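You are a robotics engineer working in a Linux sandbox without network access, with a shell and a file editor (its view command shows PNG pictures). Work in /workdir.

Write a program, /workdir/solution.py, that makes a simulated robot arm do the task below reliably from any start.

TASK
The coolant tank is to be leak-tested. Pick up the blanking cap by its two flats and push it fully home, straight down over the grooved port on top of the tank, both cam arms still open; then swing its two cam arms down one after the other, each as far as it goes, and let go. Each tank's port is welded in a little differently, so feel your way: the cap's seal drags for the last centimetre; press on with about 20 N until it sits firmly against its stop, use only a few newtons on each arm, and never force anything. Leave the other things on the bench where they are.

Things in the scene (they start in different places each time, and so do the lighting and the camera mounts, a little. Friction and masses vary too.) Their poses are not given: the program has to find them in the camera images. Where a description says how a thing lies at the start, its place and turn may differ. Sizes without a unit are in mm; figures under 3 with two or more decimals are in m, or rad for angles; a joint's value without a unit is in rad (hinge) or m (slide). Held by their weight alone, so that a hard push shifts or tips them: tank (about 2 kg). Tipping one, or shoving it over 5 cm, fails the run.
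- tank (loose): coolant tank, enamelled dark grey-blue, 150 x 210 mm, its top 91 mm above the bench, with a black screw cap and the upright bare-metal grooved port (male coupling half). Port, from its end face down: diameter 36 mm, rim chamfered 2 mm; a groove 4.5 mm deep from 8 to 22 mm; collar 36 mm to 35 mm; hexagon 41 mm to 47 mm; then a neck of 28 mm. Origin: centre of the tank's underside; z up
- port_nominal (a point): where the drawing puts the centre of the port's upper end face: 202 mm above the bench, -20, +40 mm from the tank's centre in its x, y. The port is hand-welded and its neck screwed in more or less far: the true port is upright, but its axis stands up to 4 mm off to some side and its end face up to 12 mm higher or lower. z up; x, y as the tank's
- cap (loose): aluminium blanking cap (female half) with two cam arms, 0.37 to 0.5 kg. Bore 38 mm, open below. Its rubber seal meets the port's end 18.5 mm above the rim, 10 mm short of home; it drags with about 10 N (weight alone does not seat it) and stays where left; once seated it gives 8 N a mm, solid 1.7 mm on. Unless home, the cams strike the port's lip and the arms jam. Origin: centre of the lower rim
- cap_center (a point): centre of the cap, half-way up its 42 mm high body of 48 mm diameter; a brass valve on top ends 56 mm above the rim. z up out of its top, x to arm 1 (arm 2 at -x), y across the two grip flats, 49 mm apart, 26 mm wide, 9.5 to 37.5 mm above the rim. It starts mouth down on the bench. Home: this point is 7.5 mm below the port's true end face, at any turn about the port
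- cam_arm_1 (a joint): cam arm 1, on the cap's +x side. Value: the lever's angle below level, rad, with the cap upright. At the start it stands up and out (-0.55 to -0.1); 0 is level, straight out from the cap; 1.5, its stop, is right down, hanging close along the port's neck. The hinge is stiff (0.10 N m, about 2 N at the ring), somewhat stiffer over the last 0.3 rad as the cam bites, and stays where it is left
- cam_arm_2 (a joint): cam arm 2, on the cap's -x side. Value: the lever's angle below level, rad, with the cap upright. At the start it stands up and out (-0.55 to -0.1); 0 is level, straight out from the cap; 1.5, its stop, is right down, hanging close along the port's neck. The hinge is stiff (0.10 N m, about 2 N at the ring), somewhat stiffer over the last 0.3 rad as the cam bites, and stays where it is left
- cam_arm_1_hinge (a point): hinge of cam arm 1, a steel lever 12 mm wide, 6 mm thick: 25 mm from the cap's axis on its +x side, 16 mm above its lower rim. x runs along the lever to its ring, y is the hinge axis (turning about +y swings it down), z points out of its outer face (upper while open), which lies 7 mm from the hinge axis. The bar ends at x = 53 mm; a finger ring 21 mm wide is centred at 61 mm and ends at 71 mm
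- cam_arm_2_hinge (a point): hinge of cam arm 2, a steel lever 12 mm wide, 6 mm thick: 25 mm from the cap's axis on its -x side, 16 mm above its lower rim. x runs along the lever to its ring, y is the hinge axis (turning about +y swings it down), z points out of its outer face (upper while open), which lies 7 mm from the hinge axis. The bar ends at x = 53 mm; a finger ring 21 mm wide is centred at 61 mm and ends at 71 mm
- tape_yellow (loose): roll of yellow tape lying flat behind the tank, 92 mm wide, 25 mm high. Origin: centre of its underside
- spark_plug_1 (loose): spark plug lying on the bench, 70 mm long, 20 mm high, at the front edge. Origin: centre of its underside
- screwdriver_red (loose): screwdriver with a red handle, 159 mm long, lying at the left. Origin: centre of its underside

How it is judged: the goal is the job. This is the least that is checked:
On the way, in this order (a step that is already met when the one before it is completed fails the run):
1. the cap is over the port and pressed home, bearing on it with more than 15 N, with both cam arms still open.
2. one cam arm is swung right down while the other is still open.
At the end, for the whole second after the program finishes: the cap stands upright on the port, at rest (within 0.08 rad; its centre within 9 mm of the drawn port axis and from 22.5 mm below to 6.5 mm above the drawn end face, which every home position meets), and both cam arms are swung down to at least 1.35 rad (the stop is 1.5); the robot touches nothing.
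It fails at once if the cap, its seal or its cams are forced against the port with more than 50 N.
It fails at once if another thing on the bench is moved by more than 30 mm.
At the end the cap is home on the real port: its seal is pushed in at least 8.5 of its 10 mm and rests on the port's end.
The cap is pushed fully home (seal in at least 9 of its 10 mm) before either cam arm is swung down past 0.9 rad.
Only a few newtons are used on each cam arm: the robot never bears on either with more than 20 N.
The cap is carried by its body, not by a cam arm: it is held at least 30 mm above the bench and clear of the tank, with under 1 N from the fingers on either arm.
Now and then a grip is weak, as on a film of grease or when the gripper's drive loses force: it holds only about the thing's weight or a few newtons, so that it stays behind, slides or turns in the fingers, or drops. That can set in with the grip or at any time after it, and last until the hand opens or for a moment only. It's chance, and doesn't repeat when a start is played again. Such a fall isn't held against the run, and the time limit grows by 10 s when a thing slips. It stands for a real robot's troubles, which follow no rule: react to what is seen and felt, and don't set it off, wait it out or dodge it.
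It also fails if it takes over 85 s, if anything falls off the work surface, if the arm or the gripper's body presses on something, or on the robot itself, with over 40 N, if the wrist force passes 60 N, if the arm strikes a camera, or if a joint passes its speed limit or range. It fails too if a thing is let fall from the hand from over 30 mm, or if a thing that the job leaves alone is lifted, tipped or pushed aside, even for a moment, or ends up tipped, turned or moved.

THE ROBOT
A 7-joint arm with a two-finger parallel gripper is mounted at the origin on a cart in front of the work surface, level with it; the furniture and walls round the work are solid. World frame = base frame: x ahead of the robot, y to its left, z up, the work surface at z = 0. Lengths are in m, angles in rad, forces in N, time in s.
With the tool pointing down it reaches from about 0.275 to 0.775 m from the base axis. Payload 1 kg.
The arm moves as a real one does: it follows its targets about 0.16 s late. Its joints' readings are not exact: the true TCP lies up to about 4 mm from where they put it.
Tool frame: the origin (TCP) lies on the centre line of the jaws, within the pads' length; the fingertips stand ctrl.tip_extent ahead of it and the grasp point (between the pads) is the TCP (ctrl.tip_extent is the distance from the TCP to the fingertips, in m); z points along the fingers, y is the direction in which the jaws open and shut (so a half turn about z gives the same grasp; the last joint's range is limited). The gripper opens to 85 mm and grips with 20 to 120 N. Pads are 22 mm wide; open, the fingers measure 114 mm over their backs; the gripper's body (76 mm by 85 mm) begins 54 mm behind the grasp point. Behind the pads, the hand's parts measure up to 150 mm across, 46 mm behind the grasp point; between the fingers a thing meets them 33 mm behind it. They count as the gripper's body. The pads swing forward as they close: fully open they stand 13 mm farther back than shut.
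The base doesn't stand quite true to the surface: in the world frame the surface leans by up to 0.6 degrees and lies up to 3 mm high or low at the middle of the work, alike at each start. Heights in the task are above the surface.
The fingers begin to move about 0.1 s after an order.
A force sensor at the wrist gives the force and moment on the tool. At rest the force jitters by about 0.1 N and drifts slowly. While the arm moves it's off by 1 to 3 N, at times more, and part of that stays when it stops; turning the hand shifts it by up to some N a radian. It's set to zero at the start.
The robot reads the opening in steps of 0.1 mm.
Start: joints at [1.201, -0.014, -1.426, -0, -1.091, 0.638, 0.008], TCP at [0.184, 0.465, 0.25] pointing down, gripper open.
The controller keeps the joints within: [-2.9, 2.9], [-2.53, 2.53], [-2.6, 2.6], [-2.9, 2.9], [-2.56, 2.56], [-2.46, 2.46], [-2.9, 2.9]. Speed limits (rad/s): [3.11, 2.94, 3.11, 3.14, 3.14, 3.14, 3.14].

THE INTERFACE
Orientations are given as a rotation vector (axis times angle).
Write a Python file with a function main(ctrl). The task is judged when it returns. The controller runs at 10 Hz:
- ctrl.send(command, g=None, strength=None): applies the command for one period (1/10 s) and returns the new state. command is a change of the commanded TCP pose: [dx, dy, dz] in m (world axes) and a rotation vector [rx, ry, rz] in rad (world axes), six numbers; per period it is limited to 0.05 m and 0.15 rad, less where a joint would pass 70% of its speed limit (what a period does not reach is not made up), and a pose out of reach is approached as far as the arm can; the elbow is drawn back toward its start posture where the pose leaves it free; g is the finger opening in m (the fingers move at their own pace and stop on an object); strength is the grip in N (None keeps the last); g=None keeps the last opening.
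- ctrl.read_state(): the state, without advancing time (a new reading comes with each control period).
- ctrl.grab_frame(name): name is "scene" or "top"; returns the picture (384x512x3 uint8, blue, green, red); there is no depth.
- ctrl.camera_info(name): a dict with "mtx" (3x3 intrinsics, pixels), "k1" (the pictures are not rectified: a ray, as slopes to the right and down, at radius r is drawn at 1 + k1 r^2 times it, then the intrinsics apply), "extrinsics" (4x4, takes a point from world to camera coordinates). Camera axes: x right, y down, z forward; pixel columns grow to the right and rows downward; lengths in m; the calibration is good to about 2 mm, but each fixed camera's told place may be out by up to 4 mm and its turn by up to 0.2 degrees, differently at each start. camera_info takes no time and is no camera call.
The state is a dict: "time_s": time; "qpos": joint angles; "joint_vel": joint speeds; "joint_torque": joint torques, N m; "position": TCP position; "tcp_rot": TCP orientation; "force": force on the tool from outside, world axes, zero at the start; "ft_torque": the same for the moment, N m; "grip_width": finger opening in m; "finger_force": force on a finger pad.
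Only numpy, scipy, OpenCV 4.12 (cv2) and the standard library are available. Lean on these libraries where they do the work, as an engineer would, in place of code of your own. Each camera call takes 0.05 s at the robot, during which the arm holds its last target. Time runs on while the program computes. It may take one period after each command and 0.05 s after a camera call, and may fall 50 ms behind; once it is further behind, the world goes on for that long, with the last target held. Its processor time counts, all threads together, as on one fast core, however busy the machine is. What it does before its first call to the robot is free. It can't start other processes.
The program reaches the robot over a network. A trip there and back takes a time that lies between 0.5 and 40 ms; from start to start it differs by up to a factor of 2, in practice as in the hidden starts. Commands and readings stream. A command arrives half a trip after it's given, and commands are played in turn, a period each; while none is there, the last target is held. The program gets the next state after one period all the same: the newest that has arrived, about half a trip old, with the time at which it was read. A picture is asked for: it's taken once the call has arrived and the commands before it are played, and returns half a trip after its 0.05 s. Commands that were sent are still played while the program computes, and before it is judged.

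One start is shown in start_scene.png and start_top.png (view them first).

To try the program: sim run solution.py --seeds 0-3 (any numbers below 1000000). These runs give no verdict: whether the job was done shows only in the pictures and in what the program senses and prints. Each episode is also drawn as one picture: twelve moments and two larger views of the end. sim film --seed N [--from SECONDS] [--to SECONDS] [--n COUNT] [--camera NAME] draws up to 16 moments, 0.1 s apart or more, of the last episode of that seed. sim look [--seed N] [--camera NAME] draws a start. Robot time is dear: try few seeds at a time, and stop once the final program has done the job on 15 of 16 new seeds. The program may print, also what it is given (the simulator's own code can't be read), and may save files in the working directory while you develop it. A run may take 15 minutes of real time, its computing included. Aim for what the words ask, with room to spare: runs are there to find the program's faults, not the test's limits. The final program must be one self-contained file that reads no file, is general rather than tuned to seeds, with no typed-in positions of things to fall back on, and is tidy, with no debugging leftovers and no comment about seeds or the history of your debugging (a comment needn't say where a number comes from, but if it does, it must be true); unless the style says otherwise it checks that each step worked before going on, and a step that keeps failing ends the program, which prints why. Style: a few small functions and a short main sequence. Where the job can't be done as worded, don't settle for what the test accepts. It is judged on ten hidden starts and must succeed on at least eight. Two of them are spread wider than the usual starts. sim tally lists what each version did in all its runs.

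View /workdir/start_scene.png

View /workdir/start_top.png

```bash
cd /workdir; ls -la; sim --help; which python python3; python3 -c "import cv2,scipy,numpy;print(cv2.__version__,scipy.__version__,numpy.__version__)"; nproc
```

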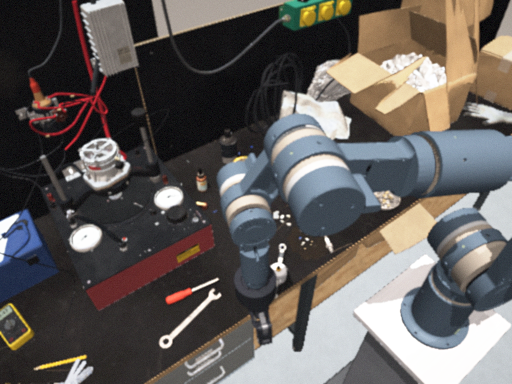

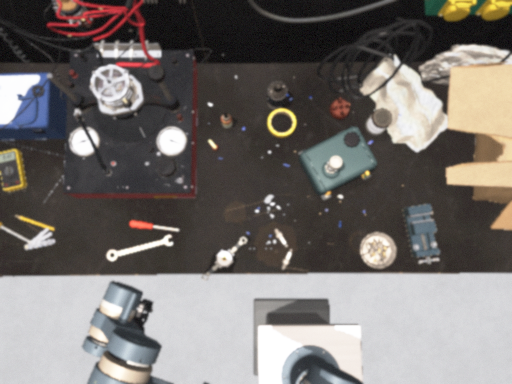

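```text
total 672
drwxr-xr-x  3 agent agent   4096 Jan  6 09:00 .
drwxr-xr-x 23 root  root    4096 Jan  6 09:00 ..
drwxr-xr-x  2 agent agent   4096 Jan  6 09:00 pics
-rw-r--r--  1 agent agent 355322 Jan  1  1970 start_scene.png
-rw-r--r--  1 agent agent 315938 Jan  1  1970 start_top.png
usage: sim [-h] {run,look,film,tally} ...

positional arguments:
  {run,look,film,tally}

options:
  -h, --help            show this help message and exit
/bin/python
/bin/python3
4.12.0 1.16.1 2.3.5
4
```

```bash
cd /workdir; sim run --help; sim look --help; sim film --help; ls pics; python3 -c "
import cv2
a=cv2.imread('start_top.png');print(a.shape)
cv2.imwrite('/tmp/a.png',cv2.resize(a[90:300,180:440],None,fx=5,fy=5,interpolation=cv2.INTER_CUBIC))
"
```

View /tmp/a.png

```text
usage: sim run [-h] [--seeds SEEDS] [--film] program

positional arguments:
  program

options:
  -h, --help     show this help message and exit
  --seeds SEEDS
  --film
usage: sim look [-h] [--seed SEED] [--camera CAMERA]

options:
  -h, --help       show this help message and exit
  --seed SEED
  --camera CAMERA
usage: sim film [-h] [--seed SEED] [--from START] [--to STOP] [--n N]
                [--camera CAMERA]

options:
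  -h, --help       show this help message and exit
  --seed SEED
  --from START
  --to STOP
  --n N
  --camera CAMERA
(384, 512, 3)
```

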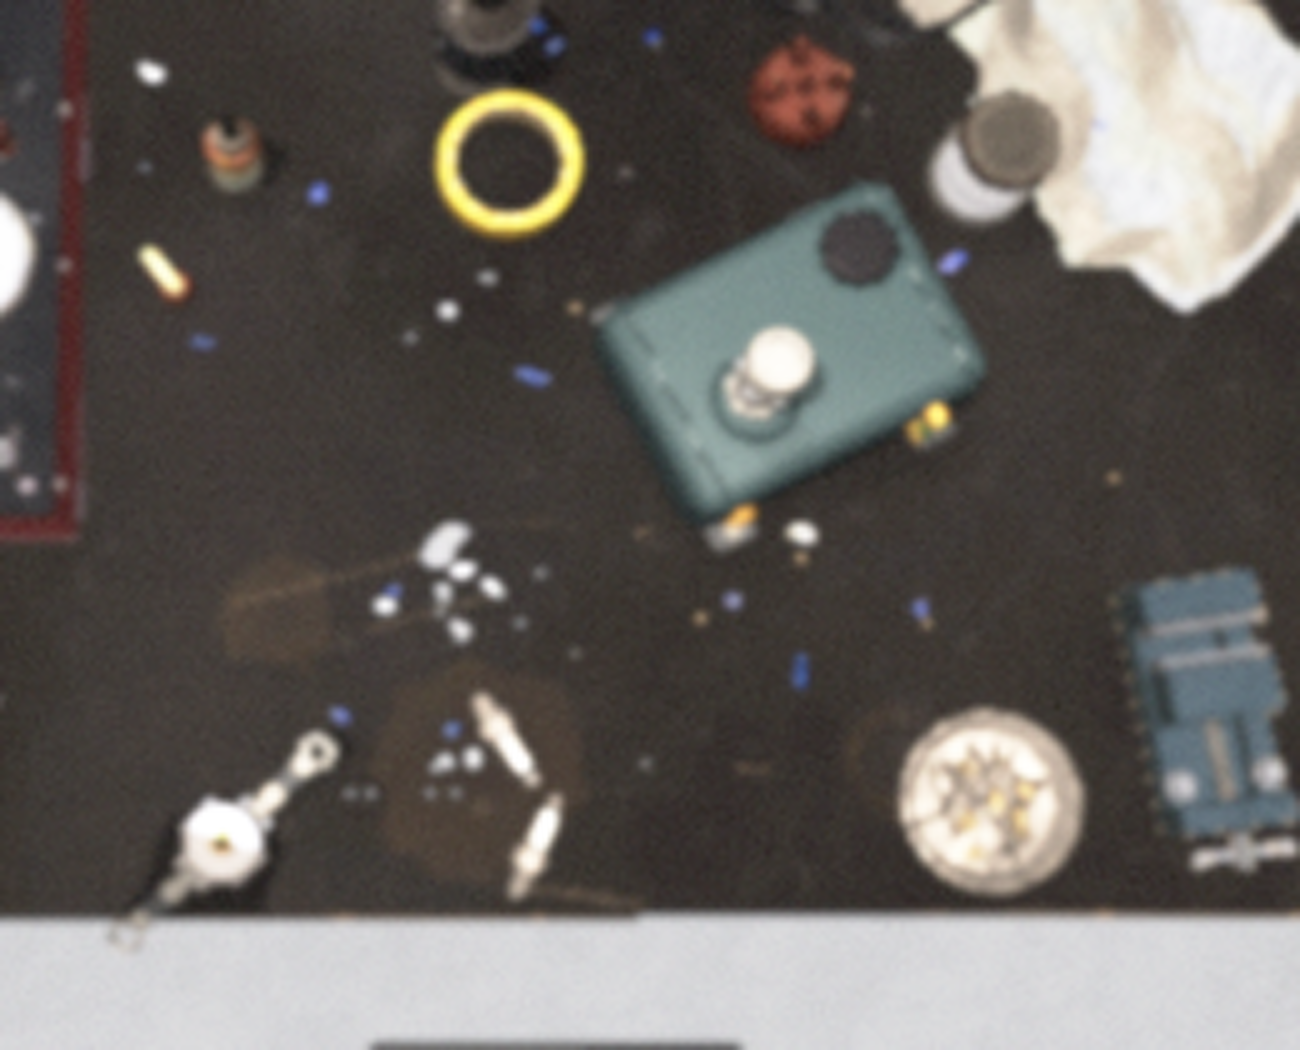

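```bash
cd /workdir; time sim look --seed 1; sim look --seed 1 --camera top; ls pics
mkdir -p dev; cat > dev/probe.py <<'E'
import numpy as np, cv2, pickle, time
def main(ctrl):
    s=ctrl.read_state(); print(s); print(ctrl.tip_extent, [a for a in dir(ctrl) if not a.startswith('_')])
    for n in ('scene','top'): print(n, ctrl.camera_info(n))
    import os; print(os.getcwd())
E
sim run dev/probe.py --seeds 0
```

```text
picture: /workdir/pics/look_1.png
picture: /workdir/pics/look_2.png
look_1.png
look_2.png
seed 0: ran (1.3 s)
  peaks (forces smoothed over 0.04 s; joint_speed as a share of its limit): {'wrist_N': 0.02, 'joint_speed': 0.0}
  printed:
    {'time_s': 0.0, 'qpos': array([ 1.20059894e+00, -1.37403547e-02, -1.42677232e+00,  5.69307545e-05,
           -1.09149160e+00,  6.38391377e-01,  7.60322911e-03]), 'joint_vel': array([-8.45200957e-04, -3.79935172e-04, -4.15849811e-04, -1.74041644e-04,
            5.07608493e-04,  1.52560490e-03, -1.48253505e-05]), 'joint_torque': array([-3.88399234e-02, -2.88414129e+01,  2.89535368e+01, -1.08009743e+00,
            1.89181022e+00,  3.37753516e-02,  3.51321955e-03]), 'position': array([0.18430147, 0.46445421, 0.24967739]), 'tcp_rot': array([ 2.59847332e+00,  1.76440065e+00, -1.75920550e-03]), 'force': array([0., 0., 0.]), 'ft_torque': array([-0.0016267 , -0.00105221, -0.00244682]), 'finger_force': 0.0, 'grip_width': 0.085358}
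    0.019 ['PlanningError', 'camera_info', 'grab_frame', 'read_state', 'send', 'tip_extent']
    scene {'mtx': array([[387.21006276,   0.        , 255.19012807],
           [  0.        , 387.21006276, 185.79951481],
           [  0.        ,   0.        ,   1.        ]]), 'k1': -0.06890822658997516, 'extrinsics': array([[-0.62520519, -0.78005165, -0.02525645,  0.46347211],
           [-0.55570224,  0.46764709, -0.68738724,  0.33015948],
           [ 0.54800866, -0.41572301, -0.72585184,  1.04841704],
           [ 0.        ,  0.        ,  0.        ,  1.        ]])}
    top {'mtx': array([[440.71105417,   0.        , 255.07824517],
           [  0.        , 440.71105417, 189.62731097],
           [  0.        ,   0.        ,   1.        ]]), 'k1': 0.043403829810364426, 'extrinsics': array([[ 0.0040364 , -0.9999802 , -0.00482877,  0.1751416 ],
           [-0.98699384, -0.00320785, -0.16072604,  0.59928781],
           [ 0.16070737,  0.00541472, -0.98698725,  1.35442383],
           [ 0.        ,  0.        ,  0.        ,  1.        ]])}
    /workdir
1 run

real	0m4.341s
user	0m0.024s
sys	0m0.000s
```

```bash
cd /workdir; mkdir -p looks; for s in 0 1 2 3 4 5 6 7 8 9 10 11; do f=$(sim look --seed $s --camera top | sed 's/picture: //'); cp $f looks/top_$s.png; done; python3 -c "
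import cv2,numpy as np
ims=[cv2.imread(f'looks/top_{s}.png') for s in range(12)]
print(ims[0].shape)
k=ims[0].shape[1]/512
ims=[cv2.resize(a[int(70*k):int(300*k),int(160*k):int(440*k)],(504,414),interpolation=cv2.INTER_CUBIC) for a in ims]
cv2.imwrite('/tmp/a.png',np.vstack([np.hstack(ims[i*4:i*4+4]) for i in range(3)]))
"; ls pics
```

View /tmp/a.png

View /workdir/pics/look_1.png

```text
(384, 512, 3)
look_1.png
look_10.png
look_11.png
look_12.png
look_13.png
look_14.png
look_2.png
look_3.png
look_4.png
look_5.png
look_6.png
look_7.png
look_8.png
look_9.png
```

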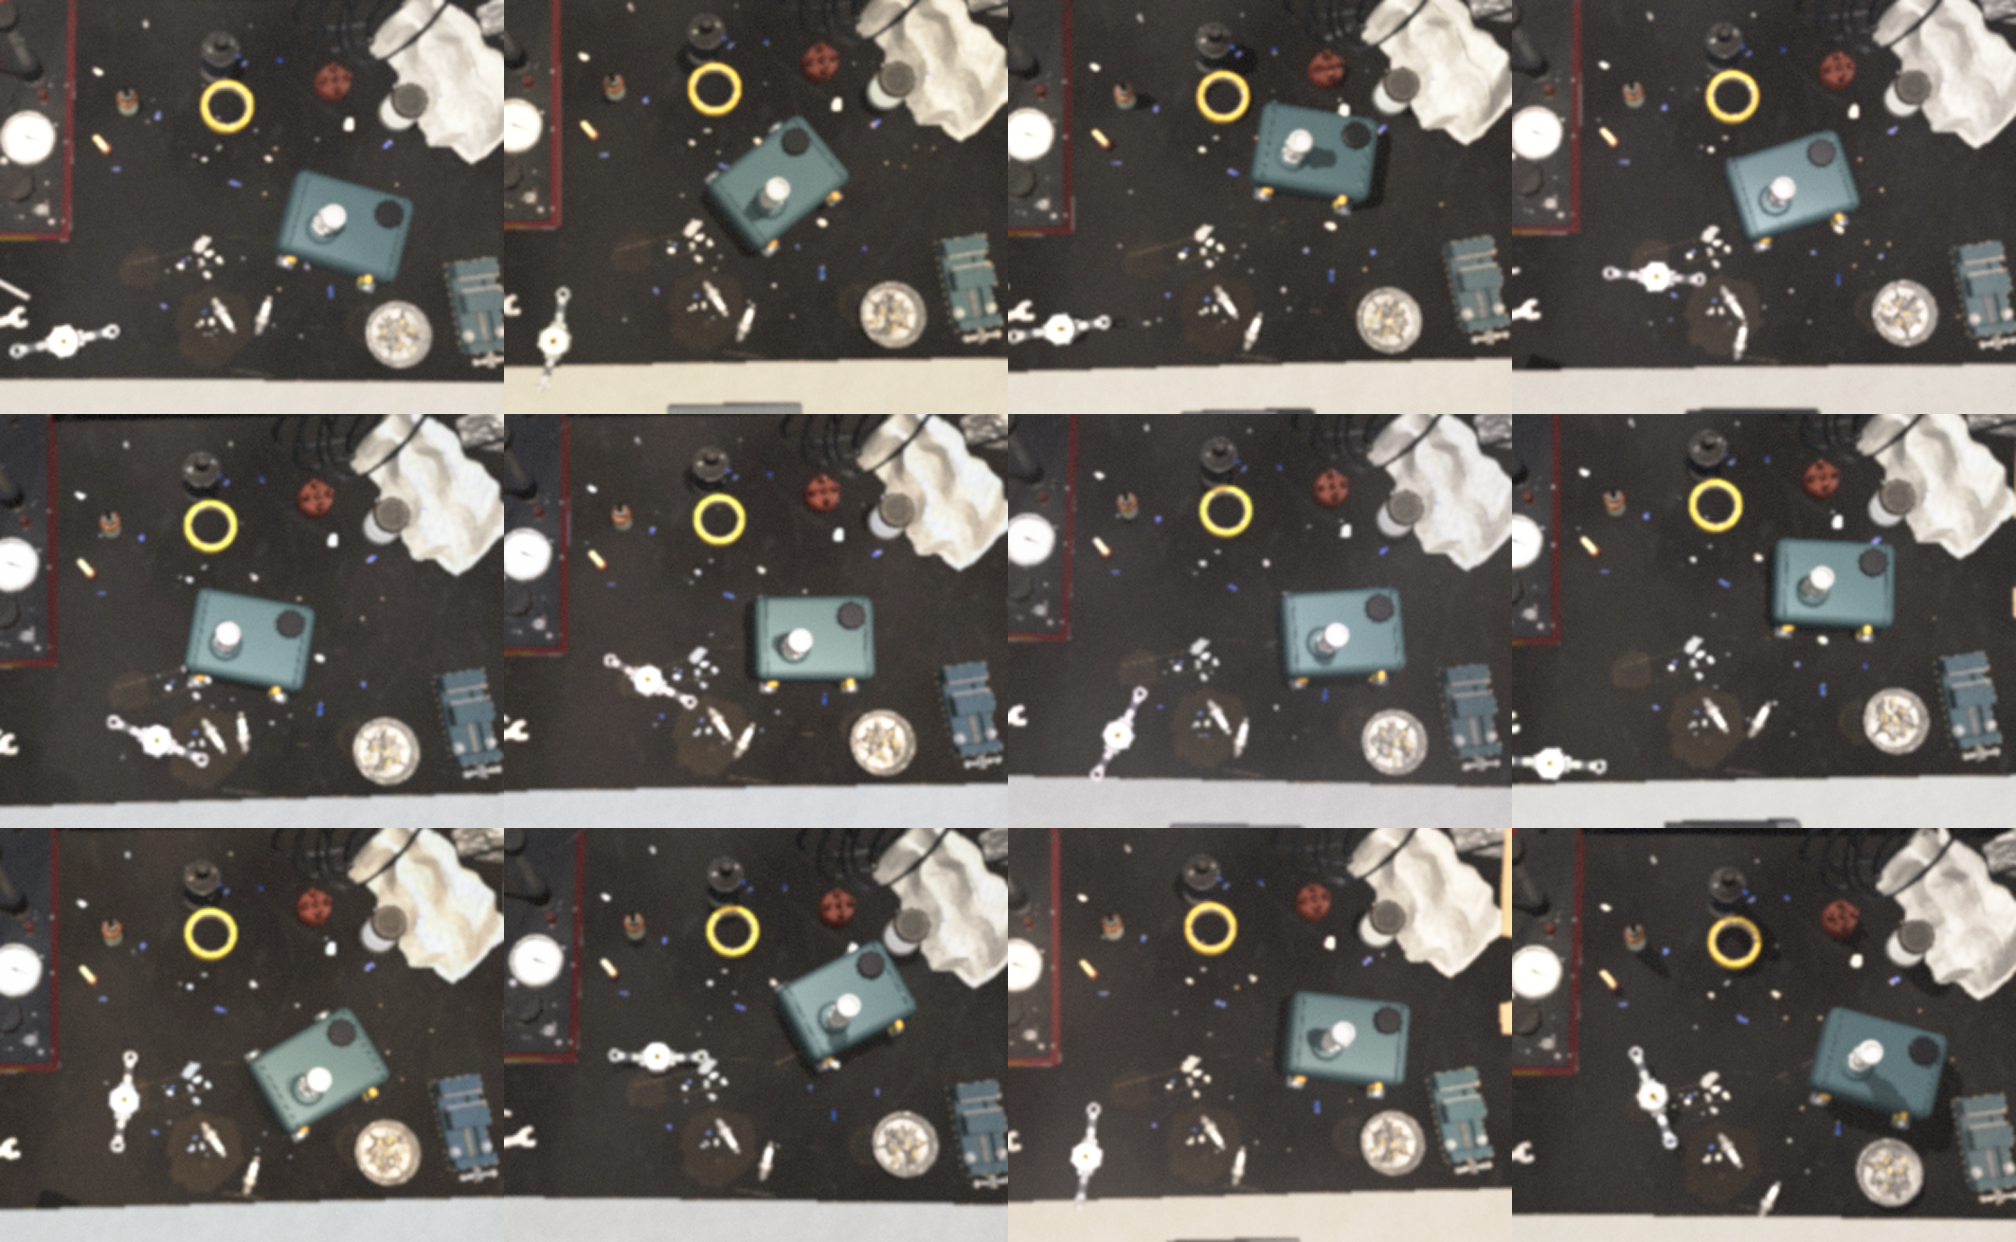

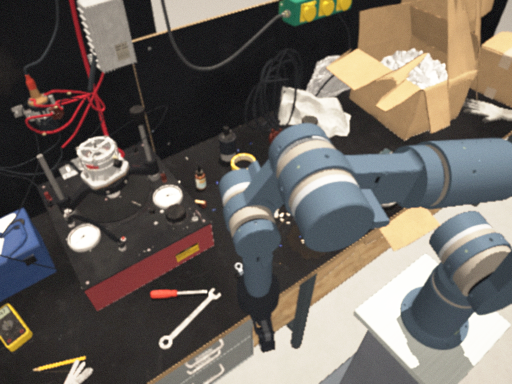

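```bash
cd /workdir; for s in $(seq 12 47); do f=$(sim look --seed $s --camera top | sed 's/picture: //'); mv $f looks/top_$s.png; done; rm pics/look_*
cat > dev/vis.py <<'E'
import cv2
import numpy as np
from scipy import ndimage, optimize

PORT_HEIGHT = 0.202
TANK_HEIGHT = 0.091
CAP_HEIGHT = 0.042


class Plan:
    """The top camera's picture redrawn as a map of the level plane at height z."""

    def __init__(self, picture, camera, z, corner, size, step):
        self.corner, self.step = np.asarray(corner, float), step
        to_world = np.array([[0, step, corner[0]], [step, 0, corner[1]], [0, 0, z], [0, 0, 1]])
        to_camera = np.asarray(camera["extrinsics"])[:3] @ to_world
        maps = cv2.initUndistortRectifyMap(
            np.asarray(camera["mtx"]), np.array([camera["k1"], 0, 0, 0]), np.linalg.inv(to_camera), np.eye(3),
            (round(size[1] / step), round(size[0] / step)), cv2.CV_32FC1)
        self.image = cv2.remap(picture, *maps, cv2.INTER_CUBIC)

    def world(self, cell):
        return self.corner + self.step * np.asarray(cell)
E
python3 - <<'E'
import sys; sys.path.insert(0,'dev')
from vis import *
cam={'mtx': np.array([[440.71105417,0,255.07824517],[0,440.71105417,189.62731097],[0,0,1]]), 'k1': 0.0434, 'extrinsics': np.array([[ 0.0040364 , -0.9999802 , -0.00482877,  0.1751416 ],[-0.98699384, -0.00320785, -0.16072604,  0.59928781],[ 0.16070737,  0.00541472, -0.98698725,  1.35442383],[0,0,0,1]])}
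ims=[]
for s in range(12,48):
    a=cv2.imread(f'looks/top_{s}.png')
    ims.append(cv2.resize(a[90:300,160:420],(325,262),interpolation=cv2.INTER_CUBIC))
cv2.imwrite('/tmp/a.png',np.vstack([np.hstack(ims[i*6:i*6+6]) for i in range(6)]))
a=cv2.imread('looks/top_0.png')
p=Plan(a,cam,0.042,(0.15,-0.45),(0.7,1.0),0.001)
cv2.imwrite('/tmp/b.png',p.image[::-1,::-1])
hsv=cv2.cvtColor(a,cv2.COLOR_BGR2HSV)
print(hsv[195,360],hsv[240,425],hsv[220,250])
E
```

View /tmp/a.png

View /tmp/b.png

```text
[ 93  43 131] [ 83  25 130] [17 26 68]
```

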